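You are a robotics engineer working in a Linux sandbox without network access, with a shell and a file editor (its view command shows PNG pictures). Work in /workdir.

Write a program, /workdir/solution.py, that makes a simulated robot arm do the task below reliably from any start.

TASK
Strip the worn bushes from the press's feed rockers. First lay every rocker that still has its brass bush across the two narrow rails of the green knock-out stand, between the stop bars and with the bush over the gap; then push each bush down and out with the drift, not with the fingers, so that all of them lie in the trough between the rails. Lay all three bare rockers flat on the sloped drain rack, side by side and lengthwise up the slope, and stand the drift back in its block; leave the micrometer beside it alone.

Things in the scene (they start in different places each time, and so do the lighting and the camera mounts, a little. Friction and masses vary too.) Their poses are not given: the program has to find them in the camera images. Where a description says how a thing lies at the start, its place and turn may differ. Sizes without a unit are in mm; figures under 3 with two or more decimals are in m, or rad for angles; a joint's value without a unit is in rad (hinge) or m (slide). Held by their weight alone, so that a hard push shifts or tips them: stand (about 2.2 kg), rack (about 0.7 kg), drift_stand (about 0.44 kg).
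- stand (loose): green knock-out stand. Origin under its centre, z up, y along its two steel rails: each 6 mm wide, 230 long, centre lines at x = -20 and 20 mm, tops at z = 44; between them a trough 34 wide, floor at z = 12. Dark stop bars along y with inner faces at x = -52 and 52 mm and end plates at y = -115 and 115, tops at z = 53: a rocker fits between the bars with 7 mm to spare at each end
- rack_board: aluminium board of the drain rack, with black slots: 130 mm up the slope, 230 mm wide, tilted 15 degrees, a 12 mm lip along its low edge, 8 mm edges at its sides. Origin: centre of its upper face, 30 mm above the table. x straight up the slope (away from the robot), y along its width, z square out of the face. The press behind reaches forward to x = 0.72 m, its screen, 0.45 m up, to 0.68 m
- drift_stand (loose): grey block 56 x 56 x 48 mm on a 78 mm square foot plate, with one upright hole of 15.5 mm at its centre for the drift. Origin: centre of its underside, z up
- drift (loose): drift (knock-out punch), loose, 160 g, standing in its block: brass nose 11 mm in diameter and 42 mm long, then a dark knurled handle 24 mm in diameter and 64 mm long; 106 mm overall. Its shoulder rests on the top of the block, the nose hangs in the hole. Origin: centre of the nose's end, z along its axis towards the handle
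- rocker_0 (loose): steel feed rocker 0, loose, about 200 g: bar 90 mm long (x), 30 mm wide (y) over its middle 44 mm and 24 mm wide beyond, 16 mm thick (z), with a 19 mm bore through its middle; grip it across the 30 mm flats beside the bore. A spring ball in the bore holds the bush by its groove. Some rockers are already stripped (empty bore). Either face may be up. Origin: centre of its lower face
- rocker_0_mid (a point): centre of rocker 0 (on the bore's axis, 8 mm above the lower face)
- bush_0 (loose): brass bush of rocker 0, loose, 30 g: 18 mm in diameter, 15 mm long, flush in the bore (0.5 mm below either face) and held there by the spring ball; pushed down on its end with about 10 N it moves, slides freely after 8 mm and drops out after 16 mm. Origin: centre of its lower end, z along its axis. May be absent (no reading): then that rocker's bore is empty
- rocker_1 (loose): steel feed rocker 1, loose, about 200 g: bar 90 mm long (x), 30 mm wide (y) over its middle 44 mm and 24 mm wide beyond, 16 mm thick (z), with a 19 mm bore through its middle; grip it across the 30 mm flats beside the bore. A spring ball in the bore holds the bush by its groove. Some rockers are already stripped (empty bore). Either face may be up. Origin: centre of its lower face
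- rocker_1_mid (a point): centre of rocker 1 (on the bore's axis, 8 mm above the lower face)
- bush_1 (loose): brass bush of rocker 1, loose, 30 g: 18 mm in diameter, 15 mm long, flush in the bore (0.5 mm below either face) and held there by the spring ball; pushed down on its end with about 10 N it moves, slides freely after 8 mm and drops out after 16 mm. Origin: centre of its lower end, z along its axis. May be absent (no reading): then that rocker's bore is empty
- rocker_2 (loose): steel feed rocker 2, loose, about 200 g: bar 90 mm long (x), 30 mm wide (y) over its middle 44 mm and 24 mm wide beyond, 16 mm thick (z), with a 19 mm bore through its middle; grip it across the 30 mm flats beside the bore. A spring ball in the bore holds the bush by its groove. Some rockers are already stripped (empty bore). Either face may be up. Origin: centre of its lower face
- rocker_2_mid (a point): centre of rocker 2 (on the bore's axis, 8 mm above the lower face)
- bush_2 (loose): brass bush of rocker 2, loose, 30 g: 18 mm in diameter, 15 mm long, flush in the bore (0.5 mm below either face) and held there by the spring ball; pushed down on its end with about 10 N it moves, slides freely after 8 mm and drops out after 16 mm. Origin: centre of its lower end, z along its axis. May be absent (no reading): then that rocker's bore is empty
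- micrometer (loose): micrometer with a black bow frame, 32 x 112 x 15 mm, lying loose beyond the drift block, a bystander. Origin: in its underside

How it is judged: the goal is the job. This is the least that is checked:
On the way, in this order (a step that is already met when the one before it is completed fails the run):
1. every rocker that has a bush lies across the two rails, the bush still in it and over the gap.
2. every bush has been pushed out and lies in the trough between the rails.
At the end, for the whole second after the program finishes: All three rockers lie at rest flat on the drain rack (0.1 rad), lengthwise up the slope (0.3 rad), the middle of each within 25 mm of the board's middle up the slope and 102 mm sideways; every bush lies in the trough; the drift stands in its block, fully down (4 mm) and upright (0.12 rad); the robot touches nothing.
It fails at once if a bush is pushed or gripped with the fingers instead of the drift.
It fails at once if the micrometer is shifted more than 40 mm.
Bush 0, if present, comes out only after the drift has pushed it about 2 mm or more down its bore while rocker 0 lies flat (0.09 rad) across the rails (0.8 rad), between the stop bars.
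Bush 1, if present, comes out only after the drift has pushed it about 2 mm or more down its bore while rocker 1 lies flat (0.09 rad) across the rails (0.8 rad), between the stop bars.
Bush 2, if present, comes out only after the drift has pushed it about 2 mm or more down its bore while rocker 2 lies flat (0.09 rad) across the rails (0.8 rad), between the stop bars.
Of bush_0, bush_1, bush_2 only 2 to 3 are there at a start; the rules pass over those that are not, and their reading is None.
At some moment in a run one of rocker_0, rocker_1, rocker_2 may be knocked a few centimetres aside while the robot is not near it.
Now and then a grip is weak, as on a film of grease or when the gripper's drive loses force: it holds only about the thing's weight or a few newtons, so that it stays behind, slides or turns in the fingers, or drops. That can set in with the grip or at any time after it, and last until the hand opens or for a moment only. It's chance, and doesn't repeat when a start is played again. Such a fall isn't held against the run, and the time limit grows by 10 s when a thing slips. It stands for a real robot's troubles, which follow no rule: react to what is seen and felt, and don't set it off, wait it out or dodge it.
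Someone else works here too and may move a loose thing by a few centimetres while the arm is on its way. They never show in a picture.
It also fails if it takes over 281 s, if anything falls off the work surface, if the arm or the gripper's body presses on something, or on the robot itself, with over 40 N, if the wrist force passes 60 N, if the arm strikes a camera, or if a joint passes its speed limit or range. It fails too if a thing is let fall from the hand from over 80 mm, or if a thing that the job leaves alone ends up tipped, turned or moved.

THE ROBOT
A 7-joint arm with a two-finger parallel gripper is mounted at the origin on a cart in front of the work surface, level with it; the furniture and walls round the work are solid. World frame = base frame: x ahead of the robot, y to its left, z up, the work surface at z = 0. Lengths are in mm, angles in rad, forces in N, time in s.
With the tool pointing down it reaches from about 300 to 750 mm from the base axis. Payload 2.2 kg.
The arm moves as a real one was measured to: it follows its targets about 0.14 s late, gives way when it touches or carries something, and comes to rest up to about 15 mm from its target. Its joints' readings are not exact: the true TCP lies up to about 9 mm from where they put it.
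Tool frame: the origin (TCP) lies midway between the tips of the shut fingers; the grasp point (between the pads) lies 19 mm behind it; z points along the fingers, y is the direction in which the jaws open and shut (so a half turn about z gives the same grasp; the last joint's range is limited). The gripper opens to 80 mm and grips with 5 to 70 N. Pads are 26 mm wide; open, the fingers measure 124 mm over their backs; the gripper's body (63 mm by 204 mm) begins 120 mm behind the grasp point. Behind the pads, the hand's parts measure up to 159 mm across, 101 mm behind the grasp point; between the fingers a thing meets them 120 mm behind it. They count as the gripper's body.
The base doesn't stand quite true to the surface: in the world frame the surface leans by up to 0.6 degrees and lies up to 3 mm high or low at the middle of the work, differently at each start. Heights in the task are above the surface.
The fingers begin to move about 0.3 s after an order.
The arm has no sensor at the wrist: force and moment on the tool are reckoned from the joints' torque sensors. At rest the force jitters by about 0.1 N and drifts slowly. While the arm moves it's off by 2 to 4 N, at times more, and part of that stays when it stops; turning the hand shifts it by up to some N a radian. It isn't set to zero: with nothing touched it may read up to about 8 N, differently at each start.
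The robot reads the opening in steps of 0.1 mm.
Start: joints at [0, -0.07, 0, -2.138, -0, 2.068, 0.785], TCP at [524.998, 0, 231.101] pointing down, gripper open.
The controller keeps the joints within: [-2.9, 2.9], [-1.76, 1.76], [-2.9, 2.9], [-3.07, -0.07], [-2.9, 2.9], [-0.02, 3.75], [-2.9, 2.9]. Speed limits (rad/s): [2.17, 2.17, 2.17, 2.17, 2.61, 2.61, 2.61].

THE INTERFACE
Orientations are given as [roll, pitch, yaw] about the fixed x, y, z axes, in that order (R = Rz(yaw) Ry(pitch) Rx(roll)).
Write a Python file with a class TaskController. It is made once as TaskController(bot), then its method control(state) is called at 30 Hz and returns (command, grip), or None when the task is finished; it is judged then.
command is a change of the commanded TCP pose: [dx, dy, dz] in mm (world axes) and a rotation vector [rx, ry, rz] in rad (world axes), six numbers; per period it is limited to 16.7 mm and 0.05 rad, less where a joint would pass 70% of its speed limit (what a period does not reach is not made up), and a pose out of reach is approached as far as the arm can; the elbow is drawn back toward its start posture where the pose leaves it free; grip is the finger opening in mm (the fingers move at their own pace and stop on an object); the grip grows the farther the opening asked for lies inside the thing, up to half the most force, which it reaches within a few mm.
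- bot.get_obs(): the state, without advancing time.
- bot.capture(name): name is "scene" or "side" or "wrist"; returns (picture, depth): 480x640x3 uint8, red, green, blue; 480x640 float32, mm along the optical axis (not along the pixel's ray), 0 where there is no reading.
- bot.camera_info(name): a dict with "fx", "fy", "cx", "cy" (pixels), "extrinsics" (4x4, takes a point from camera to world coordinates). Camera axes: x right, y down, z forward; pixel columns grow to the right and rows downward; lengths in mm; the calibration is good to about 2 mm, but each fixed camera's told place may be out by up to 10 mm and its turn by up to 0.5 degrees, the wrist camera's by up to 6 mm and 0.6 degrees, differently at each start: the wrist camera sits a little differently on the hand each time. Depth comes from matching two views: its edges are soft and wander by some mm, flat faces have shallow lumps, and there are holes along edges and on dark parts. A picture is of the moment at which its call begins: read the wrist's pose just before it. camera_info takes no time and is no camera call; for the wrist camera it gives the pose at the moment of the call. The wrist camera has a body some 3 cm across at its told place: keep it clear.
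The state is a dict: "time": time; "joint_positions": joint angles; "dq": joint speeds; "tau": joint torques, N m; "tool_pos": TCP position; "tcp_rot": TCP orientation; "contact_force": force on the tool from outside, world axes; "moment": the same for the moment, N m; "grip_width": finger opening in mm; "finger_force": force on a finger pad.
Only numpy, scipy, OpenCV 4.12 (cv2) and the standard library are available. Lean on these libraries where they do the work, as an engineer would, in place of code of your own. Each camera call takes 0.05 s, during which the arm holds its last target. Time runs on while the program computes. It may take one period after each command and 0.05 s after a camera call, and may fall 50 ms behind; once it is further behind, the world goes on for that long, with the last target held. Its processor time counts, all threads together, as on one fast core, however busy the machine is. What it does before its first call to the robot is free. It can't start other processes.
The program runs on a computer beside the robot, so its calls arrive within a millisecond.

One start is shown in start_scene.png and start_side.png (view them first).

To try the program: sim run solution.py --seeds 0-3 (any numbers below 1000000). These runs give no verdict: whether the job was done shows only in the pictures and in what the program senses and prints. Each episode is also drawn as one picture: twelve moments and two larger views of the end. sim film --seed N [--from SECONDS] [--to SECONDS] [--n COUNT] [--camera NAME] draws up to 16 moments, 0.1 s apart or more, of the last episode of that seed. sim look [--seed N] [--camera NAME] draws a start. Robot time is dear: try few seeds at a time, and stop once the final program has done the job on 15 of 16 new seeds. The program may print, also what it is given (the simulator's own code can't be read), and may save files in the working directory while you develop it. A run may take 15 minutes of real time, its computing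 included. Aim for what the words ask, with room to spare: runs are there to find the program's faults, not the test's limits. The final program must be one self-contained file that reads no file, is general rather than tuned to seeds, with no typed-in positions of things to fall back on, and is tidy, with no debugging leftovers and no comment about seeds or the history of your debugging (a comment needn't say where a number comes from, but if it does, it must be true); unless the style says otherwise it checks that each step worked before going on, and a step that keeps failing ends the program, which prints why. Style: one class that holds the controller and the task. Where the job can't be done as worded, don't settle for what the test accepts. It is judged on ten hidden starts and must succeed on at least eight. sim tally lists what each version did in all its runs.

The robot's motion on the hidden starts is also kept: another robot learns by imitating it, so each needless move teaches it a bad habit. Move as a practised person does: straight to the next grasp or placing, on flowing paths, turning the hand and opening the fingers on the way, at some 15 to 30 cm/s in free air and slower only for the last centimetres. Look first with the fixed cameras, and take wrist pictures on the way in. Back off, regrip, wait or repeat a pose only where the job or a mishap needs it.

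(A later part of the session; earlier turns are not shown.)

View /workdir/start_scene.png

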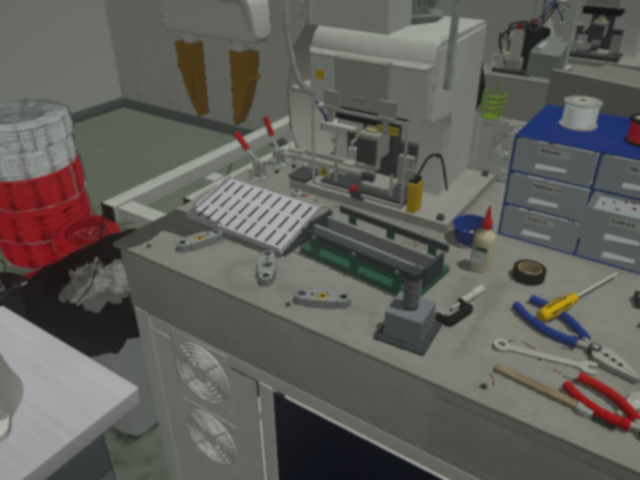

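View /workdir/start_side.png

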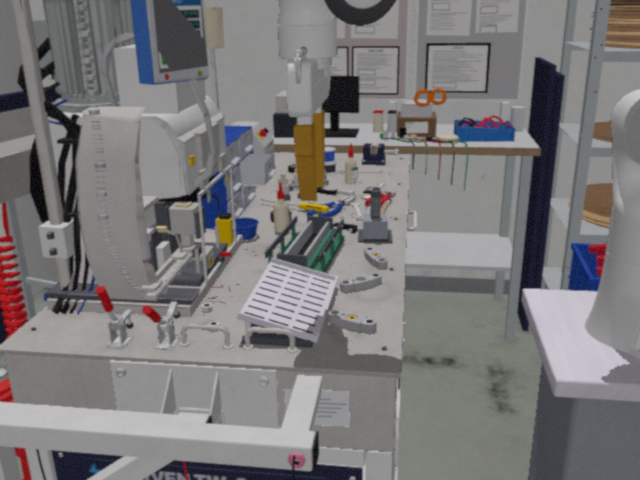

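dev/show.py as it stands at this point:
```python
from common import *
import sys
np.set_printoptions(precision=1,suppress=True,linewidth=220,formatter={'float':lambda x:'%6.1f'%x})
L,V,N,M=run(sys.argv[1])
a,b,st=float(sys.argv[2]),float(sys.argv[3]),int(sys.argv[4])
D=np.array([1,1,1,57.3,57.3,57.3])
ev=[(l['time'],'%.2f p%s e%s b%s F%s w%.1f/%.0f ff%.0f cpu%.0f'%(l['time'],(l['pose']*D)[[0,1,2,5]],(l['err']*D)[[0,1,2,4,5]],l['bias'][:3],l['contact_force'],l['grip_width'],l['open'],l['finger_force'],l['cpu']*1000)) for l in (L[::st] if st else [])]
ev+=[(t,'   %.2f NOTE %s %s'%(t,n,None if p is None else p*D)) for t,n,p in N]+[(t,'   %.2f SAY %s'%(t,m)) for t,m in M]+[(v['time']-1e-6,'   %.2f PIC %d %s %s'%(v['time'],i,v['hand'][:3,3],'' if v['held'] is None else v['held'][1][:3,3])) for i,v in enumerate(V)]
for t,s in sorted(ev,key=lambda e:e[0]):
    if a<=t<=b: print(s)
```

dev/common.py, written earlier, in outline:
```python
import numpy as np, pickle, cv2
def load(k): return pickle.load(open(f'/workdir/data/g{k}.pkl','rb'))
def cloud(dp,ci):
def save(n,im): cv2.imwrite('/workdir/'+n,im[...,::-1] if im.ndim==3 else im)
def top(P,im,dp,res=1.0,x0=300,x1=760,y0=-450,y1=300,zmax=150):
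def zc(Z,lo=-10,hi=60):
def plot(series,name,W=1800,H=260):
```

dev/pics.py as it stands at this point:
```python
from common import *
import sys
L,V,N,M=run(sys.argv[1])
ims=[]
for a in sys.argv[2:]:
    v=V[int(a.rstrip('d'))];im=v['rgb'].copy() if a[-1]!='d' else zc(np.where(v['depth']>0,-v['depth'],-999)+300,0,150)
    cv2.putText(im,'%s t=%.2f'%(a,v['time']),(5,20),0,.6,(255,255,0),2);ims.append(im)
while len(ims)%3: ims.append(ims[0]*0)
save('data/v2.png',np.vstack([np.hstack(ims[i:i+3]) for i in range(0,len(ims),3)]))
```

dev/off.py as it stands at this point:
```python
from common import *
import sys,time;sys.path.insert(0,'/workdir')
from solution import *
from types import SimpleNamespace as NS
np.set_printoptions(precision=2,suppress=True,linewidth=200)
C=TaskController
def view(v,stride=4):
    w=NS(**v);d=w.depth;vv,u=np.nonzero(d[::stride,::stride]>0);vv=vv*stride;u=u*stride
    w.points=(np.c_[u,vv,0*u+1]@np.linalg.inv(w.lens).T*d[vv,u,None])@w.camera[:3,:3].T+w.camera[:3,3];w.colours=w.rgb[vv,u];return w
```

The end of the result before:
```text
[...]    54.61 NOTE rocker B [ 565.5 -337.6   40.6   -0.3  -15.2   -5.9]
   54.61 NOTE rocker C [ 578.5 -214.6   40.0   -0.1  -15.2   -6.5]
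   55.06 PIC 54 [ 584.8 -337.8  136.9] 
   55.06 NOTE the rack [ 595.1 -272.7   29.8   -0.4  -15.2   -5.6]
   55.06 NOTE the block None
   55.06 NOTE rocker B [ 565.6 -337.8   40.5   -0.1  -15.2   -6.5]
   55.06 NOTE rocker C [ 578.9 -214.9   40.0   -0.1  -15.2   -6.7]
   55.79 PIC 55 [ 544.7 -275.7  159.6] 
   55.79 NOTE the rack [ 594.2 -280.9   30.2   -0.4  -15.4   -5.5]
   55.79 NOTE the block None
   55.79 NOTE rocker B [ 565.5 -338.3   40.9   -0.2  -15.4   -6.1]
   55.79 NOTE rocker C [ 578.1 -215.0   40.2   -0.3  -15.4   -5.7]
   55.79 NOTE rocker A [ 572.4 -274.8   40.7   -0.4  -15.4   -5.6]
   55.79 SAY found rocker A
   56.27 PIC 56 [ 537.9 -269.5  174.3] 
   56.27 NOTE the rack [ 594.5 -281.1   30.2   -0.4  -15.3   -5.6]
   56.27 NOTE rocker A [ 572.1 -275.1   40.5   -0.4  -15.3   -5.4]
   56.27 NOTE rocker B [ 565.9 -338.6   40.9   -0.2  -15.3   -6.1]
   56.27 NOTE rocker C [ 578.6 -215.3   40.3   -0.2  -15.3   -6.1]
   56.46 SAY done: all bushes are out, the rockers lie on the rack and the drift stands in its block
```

```bash
cd /workdir/dev; python3 show.py 2 8.6 9.9 1 | cut -c1-175; echo; python3 show.py 3 38.0 38.6 1; echo;  python3 show.py 3 46.6 47.2 1; python3 - <<'E'
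from common import *
for k in (2,3):
    L=run(k)[0]
    for a,b in zip(L,L[1:]):
        if a['held'] and b['held'] and (abs(a['finger_force']-b['finger_force'])>4 or abs(a['grip_width']-b['grip_width'])>.25): print(k,'%.2f'%b['time'],a['held'],'%.1f %.1f'%(b['finger_force'],b['grip_width']))
E
python3 pics.py 2 45 50 53 63 64 66
```

View /workdir/data/v2.png

```text
8.62 p[ 434.9  -82.2   27.2  -62.8] e[   1.0    0.5   -1.1    0.1    0.4] b[  -0.7   -1.0    1.8] F[  -6.9   -0.5    1.0] w44.0/44 ff0 cpu5
8.66 p[ 435.2  -82.2   25.1  -62.8] e[   0.7    0.5   -0.8    0.1    0.4] b[  -0.6   -0.9    1.7] F[  -6.1   -2.0   -0.3] w44.0/44 ff0 cpu2
8.69 p[ 435.5  -82.2   23.0  -62.8] e[   0.5    0.5   -0.7    0.1    0.4] b[  -0.5   -0.8    1.6] F[  -6.6   -2.1   -0.0] w44.0/44 ff0 cpu3
8.72 p[ 435.5  -82.2   21.0  -62.7] e[   0.4    0.5   -0.8    0.2    0.4] b[  -0.5   -0.8    1.5] F[  -6.1   -1.5   -1.1] w44.0/44 ff0 cpu5
8.76 p[ 435.5  -82.1   19.1  -62.7] e[   0.5    0.4   -0.9    0.1    0.3] b[  -0.4   -0.7    1.3] F[  -6.1   -1.2   -0.8] w44.0/44 ff0 cpu3
8.79 p[ 435.3  -82.0   17.2  -62.7] e[   0.6    0.3   -1.1    0.1    0.3] b[  -0.3   -0.6    1.1] F[  -6.3   -0.5    0.1] w44.0/19 ff0 cpu2
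8.82 p[ 435.1  -82.0   15.4  -62.7] e[   0.8    0.3   -1.3    0.1    0.3] b[  -0.1   -0.6    0.9] F[  -7.4   -2.7    0.6] w44.0/19 ff0 cpu2
8.86 p[ 435.1  -82.0   13.7  -62.7] e[   0.9    0.2   -1.4    0.1    0.3] b[   0.0   -0.5    0.6] F[  -6.5   -1.9    2.1] w44.0/19 ff0 cpu3
8.89 p[ 435.0  -81.9   12.1  -62.7] e[   0.9    0.2   -1.5    0.1    0.3] b[   0.2   -0.5    0.3] F[  -6.7   -1.5    1.0] w44.0/19 ff0 cpu2
8.93 p[ 435.0  -81.9   10.6  -62.7] e[   0.9    0.2   -1.4    0.1    0.3] b[   0.4   -0.4    0.0] F[  -6.0   -2.1   -0.1] w44.0/19 ff0 cpu2
8.96 p[ 434.9  -81.8    9.2  -62.7] e[   1.0    0.1   -1.2    0.1    0.3] b[   0.6   -0.4   -0.2] F[  -7.1   -1.3   -1.7] w44.0/19 ff0 cpu4
8.99 p[ 434.7  -81.8    8.1  -62.6] e[   1.2    0.1   -0.9    0.0    0.3] b[   0.9   -0.4   -0.4] F[  -6.0   -1.0   -1.4] w44.0/19 ff0 cpu2
9.03 p[ 434.5  -81.7    7.3  -62.6] e[   1.4   -0.0   -0.6   -0.0    0.2] b[   1.2   -0.4   -0.6] F[  -5.8   -3.1   -1.6] w44.0/19 ff0 cpu2
9.06 p[ 434.3  -81.6    6.7  -62.6] e[   1.6   -0.1   -0.3   -0.0    0.2] b[   1.6   -0.4   -0.6] F[  -5.1   -1.9   -0.8] w44.0/19 ff0 cpu2
9.09 p[ 434.4  -81.6    6.5  -62.6] e[   1.6   -0.1   -0.1   -0.0    0.2] b[   1.9   -0.5   -0.7] F[  -4.9   -2.8   -0.9] w44.0/19 ff0 cpu2
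9.12 p[ 434.5  -81.6    6.5  -62.6] e[   1.4   -0.1   -0.1   -0.0    0.2] b[   2.2   -0.5   -0.7] F[  -5.7   -3.2   -0.2] w42.8/19 ff0 cpu2
9.16 p[ 434.7  -81.6    6.5  -62.6] e[   1.2   -0.1   -0.1    0.0    0.2] b[   2.5   -0.5   -0.7] F[  -5.0   -3.6    0.5] w40.6/19 ff0 cpu2
9.19 p[ 434.9  -81.6    6.6  -62.6] e[   1.1   -0.1   -0.2    0.1    0.2] b[   2.7   -0.5   -0.7] F[  -5.1   -3.0    0.7] w37.8/19 ff0 cpu2
9.22 p[ 434.9  -81.6    6.6  -62.6] e[   1.0   -0.1   -0.2    0.1    0.2] b[   2.9   -0.6   -0.8] F[  -5.1   -2.7    0.7] w34.7/19 ff0 cpu2
9.26 p[ 434.9  -81.6    6.6  -62.6] e[   1.0   -0.1   -0.2    0.1    0.2] b[   3.1   -0.6   -0.8] F[  -4.9   -1.9    0.0] w31.5/19 ff1 cpu4
9.29 p[ 435.1  -81.5    6.7  -62.5] e[   0.8   -0.2   -0.2    0.1    0.2] b[   3.3   -0.6   -0.9] F[  -5.8   -1.4   -0.1] w28.4/19 ff13 cpu3
9.32 p[ 435.1  -81.5    6.7  -62.5] e[   0.8   -0.2   -0.2    0.1    0.1] b[   3.5   -0.7   -0.9] F[  -6.1   -1.6   -0.1] w27.7/19 ff35 cpu4
9.36 p[ 435.1  -81.5    6.7  -62.5] e[   0.8   -0.2   -0.2    0.1    0.1] b[   3.7   -0.7   -0.1] F[  -6.0   -1.6   -0.0] w27.7/19 ff35 cpu6
9.39 p[ 435.1  -81.5    6.7  -62.5] e[   0.8   -0.2   -0.2    0.1    0.1] b[   3.8   -0.8   -0.1] F[  -6.0   -1.6   -0.0] w27.7/19 ff35 cpu2
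9.43 p[ 435.1  -81.5    6.7  -62.5] e[   0.8   -0.2   -0.2    0.1    0.1] b[   4.0   -0.8   -0.2] F[  -6.2   -1.7   -0.3] w27.7/19 ff35 cpu2
9.46 p[ 435.2  -81.5    6.7  -62.5] e[   0.7   -0.2   -0.3    0.1    0.1] b[   4.1   -0.8   -0.2] F[  -6.0   -1.7   -0.7] w26.8/19 ff36 cpu2
9.49 p[ 435.4  -81.6    6.8  -62.5] e[   0.6   -0.1   -0.4    0.1    0.1] b[   4.2   -0.8   -0.2] F[  -5.8   -1.8   -1.5] w28.2/19 ff11 cpu3
9.53 p[ 435.7  -81.6    7.0  -62.5] e[   0.3   -0.1   -0.6    0.1    0.1] b[   4.2   -0.9   -0.3] F[  -6.5   -1.1   -0.5] w29.1/19 ff6 cpu3
9.56 p[ 436.0  -81.7    7.5  -62.5] e[  -0.1   -0.0   -0.7    0.1    0.1] b[   4.2   -0.9   -0.3] F[  -6.3   -1.5   -0.7] w29.2/19 ff5 cpu1
9.59 p[ 436.4  -81.7    8.3  -62.5] e[  -0.5    0.0   -0.3   -0.0    0.1] b[   4.2   -0.9   -0.4] F[  -6.3   -0.7   -0.8] w29.2/19 ff5 cpu2
9.62 p[ 436.8  -81.8    9.5  -62.5] e[  -0.9    0.1    0.5   -0.1    0.1] b[   4.1   -0.9   -0.3] F[  -5.9   -1.8   -0.6] w29.1/19 ff5 cpu2
9.66 p[ 437.2  -81.9   11.5  -62.5] e[  -1.3    0.2    1.5   -0.2    0.1] b[   4.1   -0.8   -0.3] F[  -5.0   -2.2   -1.4] w28.9/19 ff5 cpu4
9.69 p[ 437.6  -81.9   14.1  -62.5] e[  -1.7    0.2    2.5   -0.3    0.1] b[   4.0   -0.8   -0.2] F[  -5.1   -0.9   -1.6] w28.4/19 ff5 cpu3
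9.72 p[ 438.0  -81.9   17.7  -62.5] e[  -2.1    0.2    3.2   -0.3    0.1] b[   4.0   -0.8   -0.1] F[  -6.0   -1.3   -2.1] w26.5/19 ff3 cpu2
9.76 p[ 438.6  -82.0   22.3  -62.5] e[  -2.7    0.3    3.5   -0.3    0.1] b[   3.9   -0.8    0.1] F[  -6.5   -2.4   -2.5] w22.7/44 ff0 cpu4
   9.76 SAY rocker B slipped out of the fingers
9.79 p[ 439.2  -82.0   27.8  -62.5] e[  -3.2    0.3    3.5   -0.3    0.1] b[   3.7   -0.8    0.3] F[  -6.9   -3.0   -2.7] w20.8/44 ff0 cpu2
9.82 p[ 439.6  -82.0   33.9  -62.5] e[  -3.7    0.3    3.1   -0.2    0.1] b[   3.3   -0.8    0.6] F[  -4.6   -2.2   -1.8] w19.9/44 ff0 cpu3
9.86 p[ 440.1  -82.0   40.2  -62.5] e[  -4.2    0.3    2.9   -0.1    0.1] b[   2.6   -0.7    1.2] F[  -6.3   -2.9   -2.2] w19.5/44 ff0 cpu3
9.89 p[ 440.8  -82.0   46.0  -62.5] e[  -4.9    0.3    3.3    0.1    0.1] b[   1.9   -0.7    1.6] F[  -6.6   -1.0   -0.6] w19.2/44 ff0 cpu2

38.01 p[ 620.0  -88.7   48.7   -1.7] e[  -0.5    0.4   -0.1   -0.0   -0.1] b[  -0.2   -2.4    0.3] F[   0.0   -0.4   -0.5] w28.4/19 ff16 cpu2
38.04 p[ 620.0  -88.7   48.7   -1.7] e[  -0.4    0.5   -0.1   -0.0   -0.1] b[  -0.3   -2.3    0.2] F[   0.2   -0.2   -0.5] w27.8/19 ff35 cpu2
38.08 p[ 620.0  -88.7   48.7   -1.7] e[  -0.4    0.5   -0.1   -0.0   -0.1] b[  -0.3   -2.1    0.2] F[   0.6   -0.6   -0.2] w27.8/19 ff35 cpu6
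38.11 p[ 620.0  -88.7   48.7   -1.7] e[  -0.4    0.5   -0.1   -0.0   -0.1] b[  -0.4   -2.0    0.2] F[   0.2   -0.8    0.2] w27.8/19 ff35 cpu4
38.14 p[ 620.0  -88.7   48.7   -1.7] e[  -0.4    0.5   -0.1   -0.0   -0.1] b[  -0.5   -1.9    0.2] F[   0.1   -0.6    0.4] w27.8/19 ff35 cpu4
38.17 p[ 620.0  -88.7   48.7   -1.7] e[  -0.5    0.5   -0.1   -0.0   -0.1] b[  -0.6   -1.9    0.2] F[   0.4   -0.7   -0.7] w27.8/19 ff19 cpu2
38.21 p[ 620.0  -88.7   48.7   -1.7] e[  -0.5    0.5   -0.1   -0.0   -0.1] b[  -0.7   -1.8    0.1] F[   0.6   -0.6   -1.5] w29.1/19 ff8 cpu2
38.24 p[ 620.1  -88.7   48.8   -1.7] e[  -0.5    0.5   -0.2   -0.0   -0.1] b[  -0.7   -1.7    0.1] F[   0.6   -0.6   -2.1] w29.3/19 ff6 cpu1
38.27 p[ 620.3  -88.8   49.2   -1.7] e[  -0.7    0.6   -0.2    0.0   -0.1] b[  -0.8   -1.7    0.1] F[  -0.0   -1.2   -2.6] w29.3/19 ff6 cpu2
38.31 p[ 620.6  -88.9   49.9   -1.7] e[  -1.0    0.7    0.1    0.1   -0.1] b[  -0.9   -1.6    0.1] F[  -0.5   -0.2   -3.0] w29.3/19 ff6 cpu3
   38.34 PIC 35 [ 620.9  -89.1   51.1] [  -0.5    0.0   12.9]
   38.34 NOTE the rack None
38.39 p[ 620.9  -89.2   53.8   -1.7] e[  -1.3    1.0    2.0    0.2   -0.1] b[  -0.9   -1.6    0.2] F[  -0.6   -0.1   -3.7] w29.1/19 ff5 cpu55
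38.42 p[ 620.8  -89.4   56.2   -1.7] e[  -1.3    1.1    2.9    0.2   -0.1] b[  -1.0   -1.5    0.4] F[  -0.6   -1.3   -2.0] w28.8/19 ff5 cpu11
38.46 p[ 620.7  -89.7   59.0   -1.7] e[  -1.1    1.5    3.7    0.2   -0.1] b[  -1.1   -1.4    0.6] F[   0.2   -1.0   -3.4] w28.2/19 ff5 cpu3
   38.49 PIC 36 [ 620.3  -90.5   62.6] [  -1.7    0.0   11.3]
38.54 p[ 620.0  -92.4   69.1   -2.0] e[  -0.7    2.5    3.5    0.1    0.1] b[  -1.1   -1.3    0.8] F[  -0.6    1.6   -2.3] w21.6/44 ff0 cpu70
   38.54 SAY rocker A slipped out of the fingers
38.58 p[ 620.1  -94.3   73.9   -2.1] e[  -0.9    2.9    2.6    0.1    0.2] b[  -1.2   -1.1    1.0] F[  -0.3   -0.6   -3.0] w20.3/44 ff0 cpu4

46.62 p[ 622.5  -27.8   49.6   -2.4] e[  -1.2    0.3   -0.0    0.0   -0.1] b[   0.2   -2.5    0.8] F[  -0.3    0.7   -2.3] w26.8/19 ff36 cpu6
46.66 p[ 622.5  -27.8   49.6   -2.4] e[  -1.2    0.3   -0.0    0.0   -0.1] b[  -0.1   -2.5    0.8] F[  -0.2    0.6   -2.2] w26.8/19 ff36 cpu4
46.69 p[ 622.5  -27.8   49.6   -2.4] e[  -1.2    0.3   -0.0    0.0   -0.1] b[  -0.3   -2.4    0.8] F[  -0.4    0.6   -2.1] w26.8/19 ff36 cpu2
46.73 p[ 622.5  -27.8   49.6   -2.4] e[  -1.3    0.3   -0.0    0.0   -0.1] b[  -0.5   -2.3    0.8] F[  -0.1    0.7   -2.7] w27.6/19 ff20 cpu2
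46.76 p[ 622.5  -27.8   49.6   -2.4] e[  -1.3    0.3   -0.0    0.0   -0.1] b[  -0.7   -2.3    0.8] F[  -0.3    0.6   -2.7] w28.7/19 ff11 cpu2
46.79 p[ 622.6  -27.8   49.7   -2.4] e[  -1.3    0.3   -0.2    0.0   -0.1] b[  -0.9   -2.3    0.7] F[  -0.4    0.3   -4.1] w28.8/19 ff9 cpu2
46.83 p[ 622.8  -27.8   50.1   -2.4] e[  -1.5    0.3   -0.2    0.1   -0.1] b[  -1.0   -2.2    0.7] F[  -0.4    0.0   -4.0] w28.9/19 ff9 cpu2
46.86 p[ 623.0  -27.8   50.9   -2.4] e[  -1.8    0.3    0.1    0.1   -0.1] b[  -1.1   -2.2    0.7] F[   0.3    0.4   -3.6] w28.8/19 ff9 cpu3
   46.89 PIC 44 [ 623.2  -27.9   52.1] [  -1.2    0.0   13.0]
   46.89 NOTE the rack None
46.94 p[ 623.3  -27.9   54.9   -2.4] e[  -2.1    0.4    1.8    0.2   -0.1] b[  -1.2   -2.2    0.8] F[   0.6   -1.6   -4.0] w28.4/19 ff9 cpu55
46.98 p[ 623.3  -28.0   57.4   -2.4] e[  -2.1    0.5    2.6    0.2   -0.1] b[  -1.4   -2.2    1.0] F[  -0.0   -1.7   -3.2] w27.9/19 ff9 cpu6
47.01 p[ 623.1  -28.3   60.2   -2.4] e[  -1.9    0.8    3.4    0.2   -0.1] b[  -1.5   -2.1    1.2] F[   1.2    1.0   -4.5] w27.3/19 ff9 cpu6
47.04 p[ 622.7  -29.0   63.8   -2.4] e[  -1.5    1.2    3.8    0.2   -0.1] b[  -1.6   -2.0    1.4] F[   1.7    0.8   -3.8] w24.3/19 ff0 cpu4
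   47.08 PIC 45 [ 622.3  -30.1   68.0] [  -2.0    0.0   10.9]
47.12 p[ 622.1  -32.5   75.2   -2.7] e[  -1.1    2.6    2.3    0.2    0.2] b[  -1.6   -1.9    1.6] F[  -0.5   -1.2   -2.8] w19.9/44 ff0 cpu81
   47.12 SAY rocker B slipped out of the fingers
47.16 p[ 622.2  -34.4   80.0   -2.8] e[  -1.5    2.5    1.0    0.2    0.3] b[  -1.8   -1.6    1.7] F[  -1.8   -1.0   -2.9] w19.5/44 ff0 cpu3
47.19 p[ 622.6  -36.4   84.3   -3.0] e[  -2.2    2.0   -0.1    0.3    0.4] b[  -2.1   -1.3    1.7] F[  -0.3   -0.5    0.1] w19.2/44 ff0 cpu2
2 9.46 rocker B 35.5 26.8
2 9.49 rocker B 10.9 28.2
2 9.53 rocker B 5.9 29.1
2 9.69 rocker B 4.8 28.4
2 9.72 rocker B 3.3 26.5
2 13.04 rocker B 21.5 27.3
2 13.12 rocker B 35.0 25.4
2 63.02 rocker A 35.9 26.0
3 38.17 rocker A 19.4 27.8
3 38.21 rocker A 7.7 29.1
3 38.42 rocker A 5.5 28.8
3 38.46 rocker A 5.5 28.2
3 46.73 rocker B 20.2 27.6
3 46.76 rocker B 10.8 28.7
3 46.94 rocker B 8.9 28.4
3 46.98 rocker B 8.9 27.9
3 47.01 rocker B 8.9 27.3
3 47.04 rocker B 0.2 24.3
```

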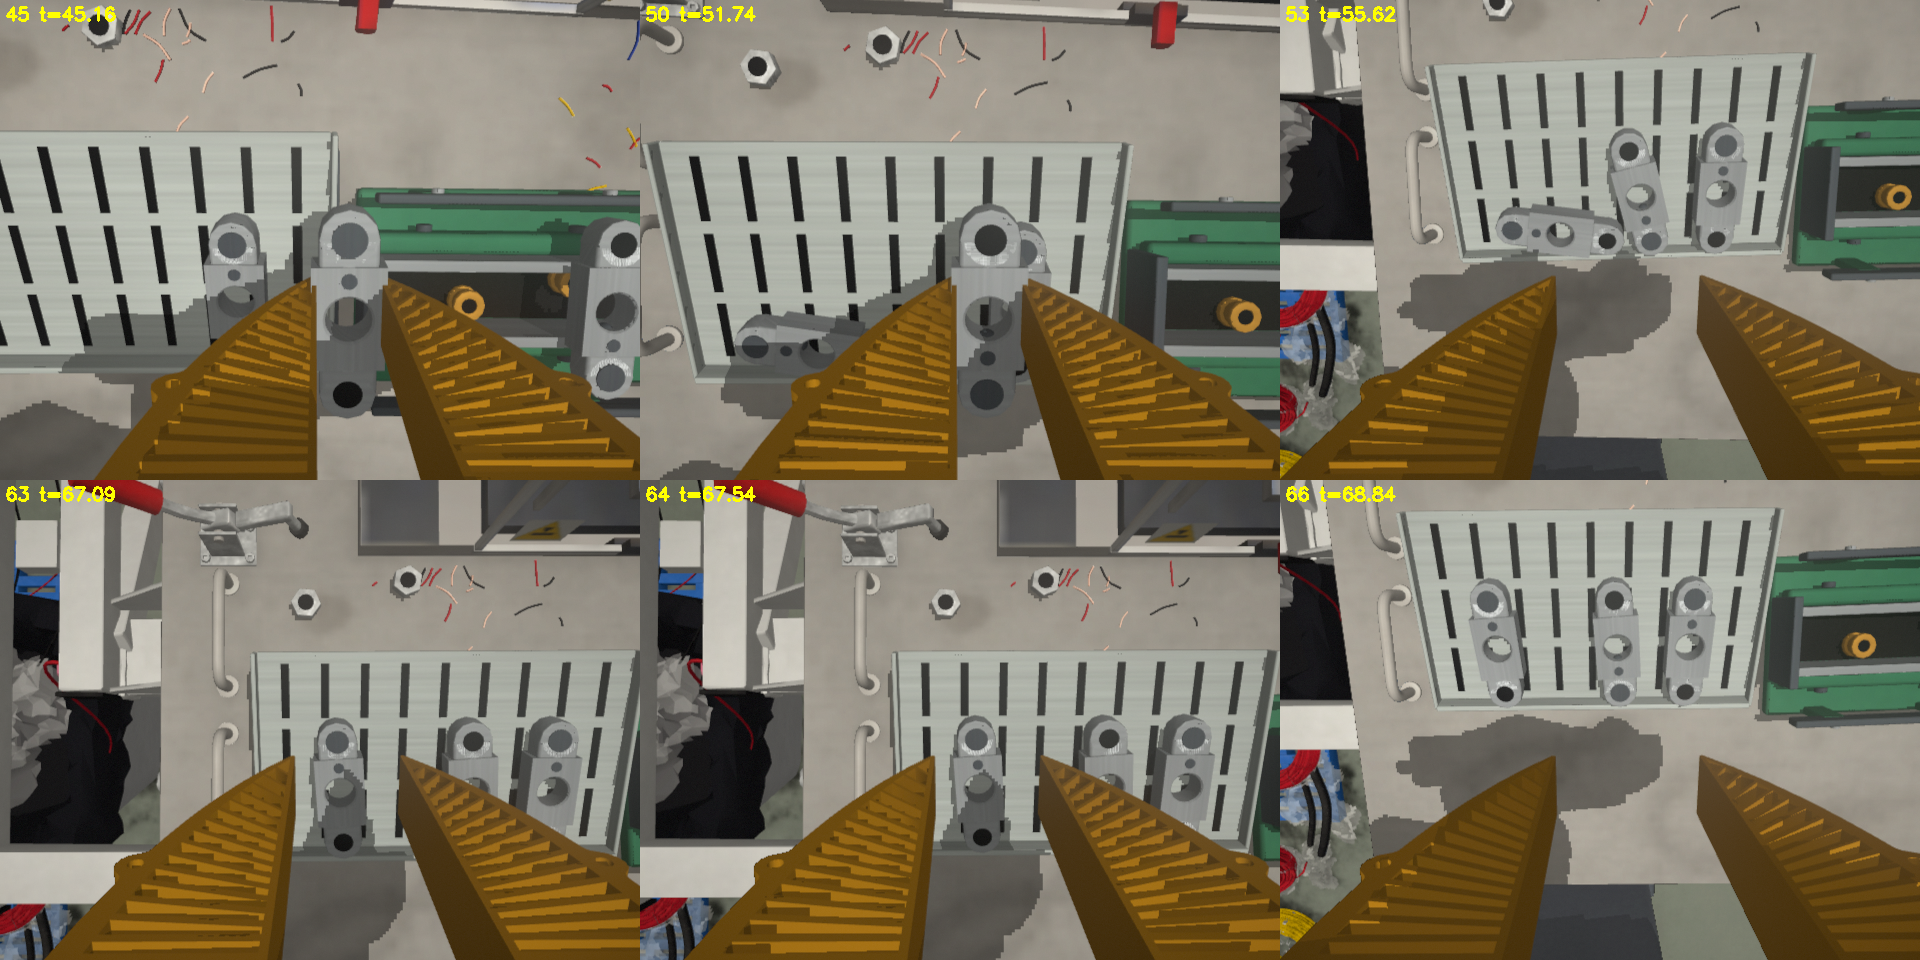

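```bash
cd /workdir; sim film --seed 3 --from 36 --to 66 --n 16 --camera wrist; cd dev; python3 show.py 2 62 63.3 2; cat > t6.py <<'E'
from off import *
c=C(None);L,V,N,M=run(2);im=np.zeros((600,1600,3),'u1')
for i in(65,66):
    w=view(V[i],1);r=c.find_rack(w,V[i]['things']['the rack']);p=c.local(r,w.points)
    m=(abs(p[:,1]-30)<12)&(abs(p[:,0])<80)&(abs(p[:,2])<25);im[(150-p[m,2]*5).astype(int),(800+p[m,0]*6).astype(int)]=255
    m=(p[:,0]>40)&(p[:,0]<60)&(abs(p[:,1])<130)&(abs(p[:,2])<25);im[(450-p[m,2]*5).astype(int),(800+p[m,1]*6).astype(int)]=255
for k in(-115,-65,0,65,115): im[::3,800+k*6]=(255,0,0)
save('data/v.png',im)
E
python3 t6.py
```

View /workdir/data/v.png

View /workdir/pics/part_3_0.png

```text
picture: /workdir/pics/part_1_3.png
62.02 p[ 555.4   16.0   73.4   84.5] e[   1.5    1.3   -6.5    0.4   -0.1] b[   5.3  -11.8    5.6] F[   0.2    5.5    2.0] w44.0/44 ff0 cpu3
62.09 p[ 553.3   16.6   63.6   84.7] e[   3.6    0.7   -3.4    0.1   -0.3] b[   6.0  -11.6    4.6] F[  -1.1    7.1    0.0] w44.0/44 ff0 cpu4
62.16 p[ 552.1   16.4   55.2   84.7] e[   4.8    0.9   -0.8   -0.2   -0.3] b[   7.3  -11.3    4.3] F[   0.6    6.6   -0.9] w44.0/44 ff0 cpu3
62.23 p[ 553.0   15.7   50.2   84.8] e[   3.9    1.6   -0.7   -0.2   -0.4] b[   8.4  -11.0    4.1] F[   1.3    7.2    1.4] w44.0/44 ff0 cpu3
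62.29 p[ 554.7   15.3   47.2   85.1] e[   2.1    2.0   -1.5    0.0   -0.7] b[   9.1  -10.5    3.8] F[   1.2    6.4    1.0] w44.0/44 ff0 cpu2
62.36 p[ 555.3   15.7   43.7   85.2] e[   1.6    1.6   -1.7    0.2   -0.8] b[   9.5  -10.0    3.3] F[  -0.1    6.4    0.1] w44.0/44 ff0 cpu2
62.42 p[ 554.5   16.5   39.2   85.1] e[   2.3    0.8   -1.5    0.1   -0.7] b[  10.1   -9.7    2.9] F[   1.1    5.8    0.5] w44.0/44 ff0 cpu2
62.49 p[ 553.8   17.0   34.8   85.1] e[   3.0    0.3   -1.3   -0.1   -0.7] b[  11.0   -9.6    2.5] F[   0.2    5.9   -0.2] w44.0/19 ff0 cpu4
62.56 p[ 554.3   16.6   31.4   85.0] e[   2.6    0.7   -1.6   -0.1   -0.7] b[  12.1   -9.4    1.9] F[   0.2    5.7    1.7] w44.0/19 ff0 cpu2
62.62 p[ 555.0   16.2   28.6   84.9] e[   1.9    1.1   -1.8   -0.0   -0.6] b[  13.0   -8.9    1.1] F[  -0.5    7.1    1.2] w44.0/19 ff1 cpu4
62.69 p[ 554.4   16.3   26.1   84.9] e[   2.4    1.0   -1.0   -0.2   -0.5] b[  14.0   -8.5    0.6] F[  -0.1    5.1    1.1] w44.0/19 ff0 cpu2
62.76 p[ 555.0   16.9   25.2   84.9] e[   1.8    0.4   -0.4   -0.1   -0.5] b[  14.0   -8.2    0.4] F[   0.7    4.1    0.3] w44.0/19 ff0 cpu2
62.83 p[ 555.3   17.0   24.8   84.9] e[   1.6    0.3   -0.1   -0.1   -0.5] b[  14.0   -8.1    0.3] F[  -0.5    4.8    0.3] w40.6/19 ff1 cpu2
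62.89 p[ 555.4   17.4   24.7   84.9] e[   1.5   -0.1    0.0   -0.1   -0.5] b[  14.0   -8.1    0.3] F[   0.4    7.1   -1.6] w34.8/19 ff6 cpu2
62.96 p[ 555.8   18.1   24.7   85.0] e[   1.0   -0.8    0.0   -0.0   -0.6] b[  14.0   -8.4    0.3] F[   2.0    7.2   -2.3] w29.3/19 ff35 cpu2
63.02 p[ 557.9   17.8   25.8   84.9] e[  -1.0   -0.5   -1.0    0.3   -0.5] b[  13.8   -8.7    0.0] F[   2.5    6.3    0.2] w26.0/19 ff36 cpu2
63.09 p[ 557.9   17.3   25.7   84.7] e[  -1.1   -0.0   -1.0    0.3   -0.4] b[  13.4   -8.7   -0.4] F[   0.8    7.0   -0.4] w26.0/19 ff36 cpu2
63.16 p[ 558.1   17.7   25.8   84.7] e[  -1.3   -0.4   -1.1    0.3   -0.4] b[  13.1   -8.8   -0.6] F[   0.7    7.4   -1.1] w26.0/19 ff36 cpu3
63.23 p[ 558.3   17.6   26.4   84.7] e[  -1.4   -0.3   -0.1    0.2   -0.4] b[  12.9   -8.8   -0.7] F[   1.0    7.4   -2.6] w26.0/19 ff35 cpu2
63.29 p[ 558.0   17.2   28.4   84.7] e[  -1.1    0.1    2.8   -0.1   -0.3] b[  12.8   -8.8   -0.5] F[   1.6    6.0   -3.3] w26.1/19 ff35 cpu3
```

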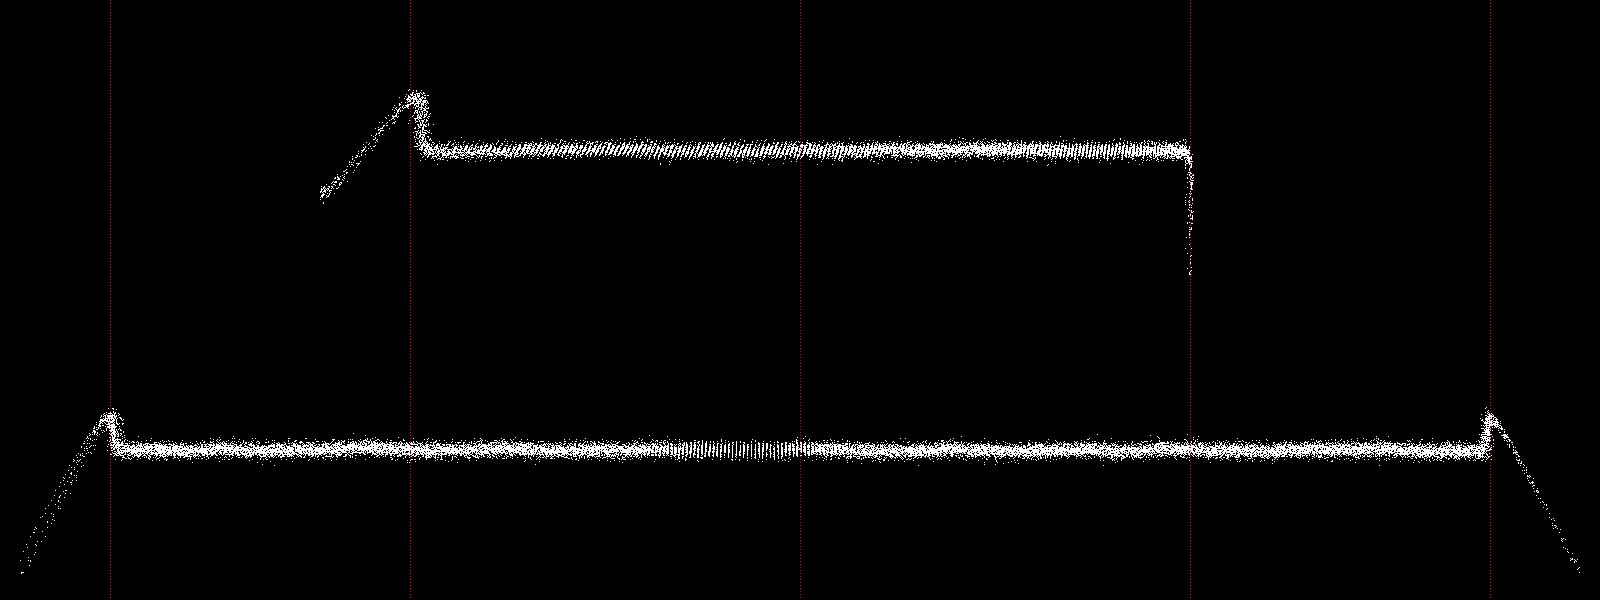

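```text
The path /workdir/pics/part_3_0.png does not exist. Please provide a valid path.
```

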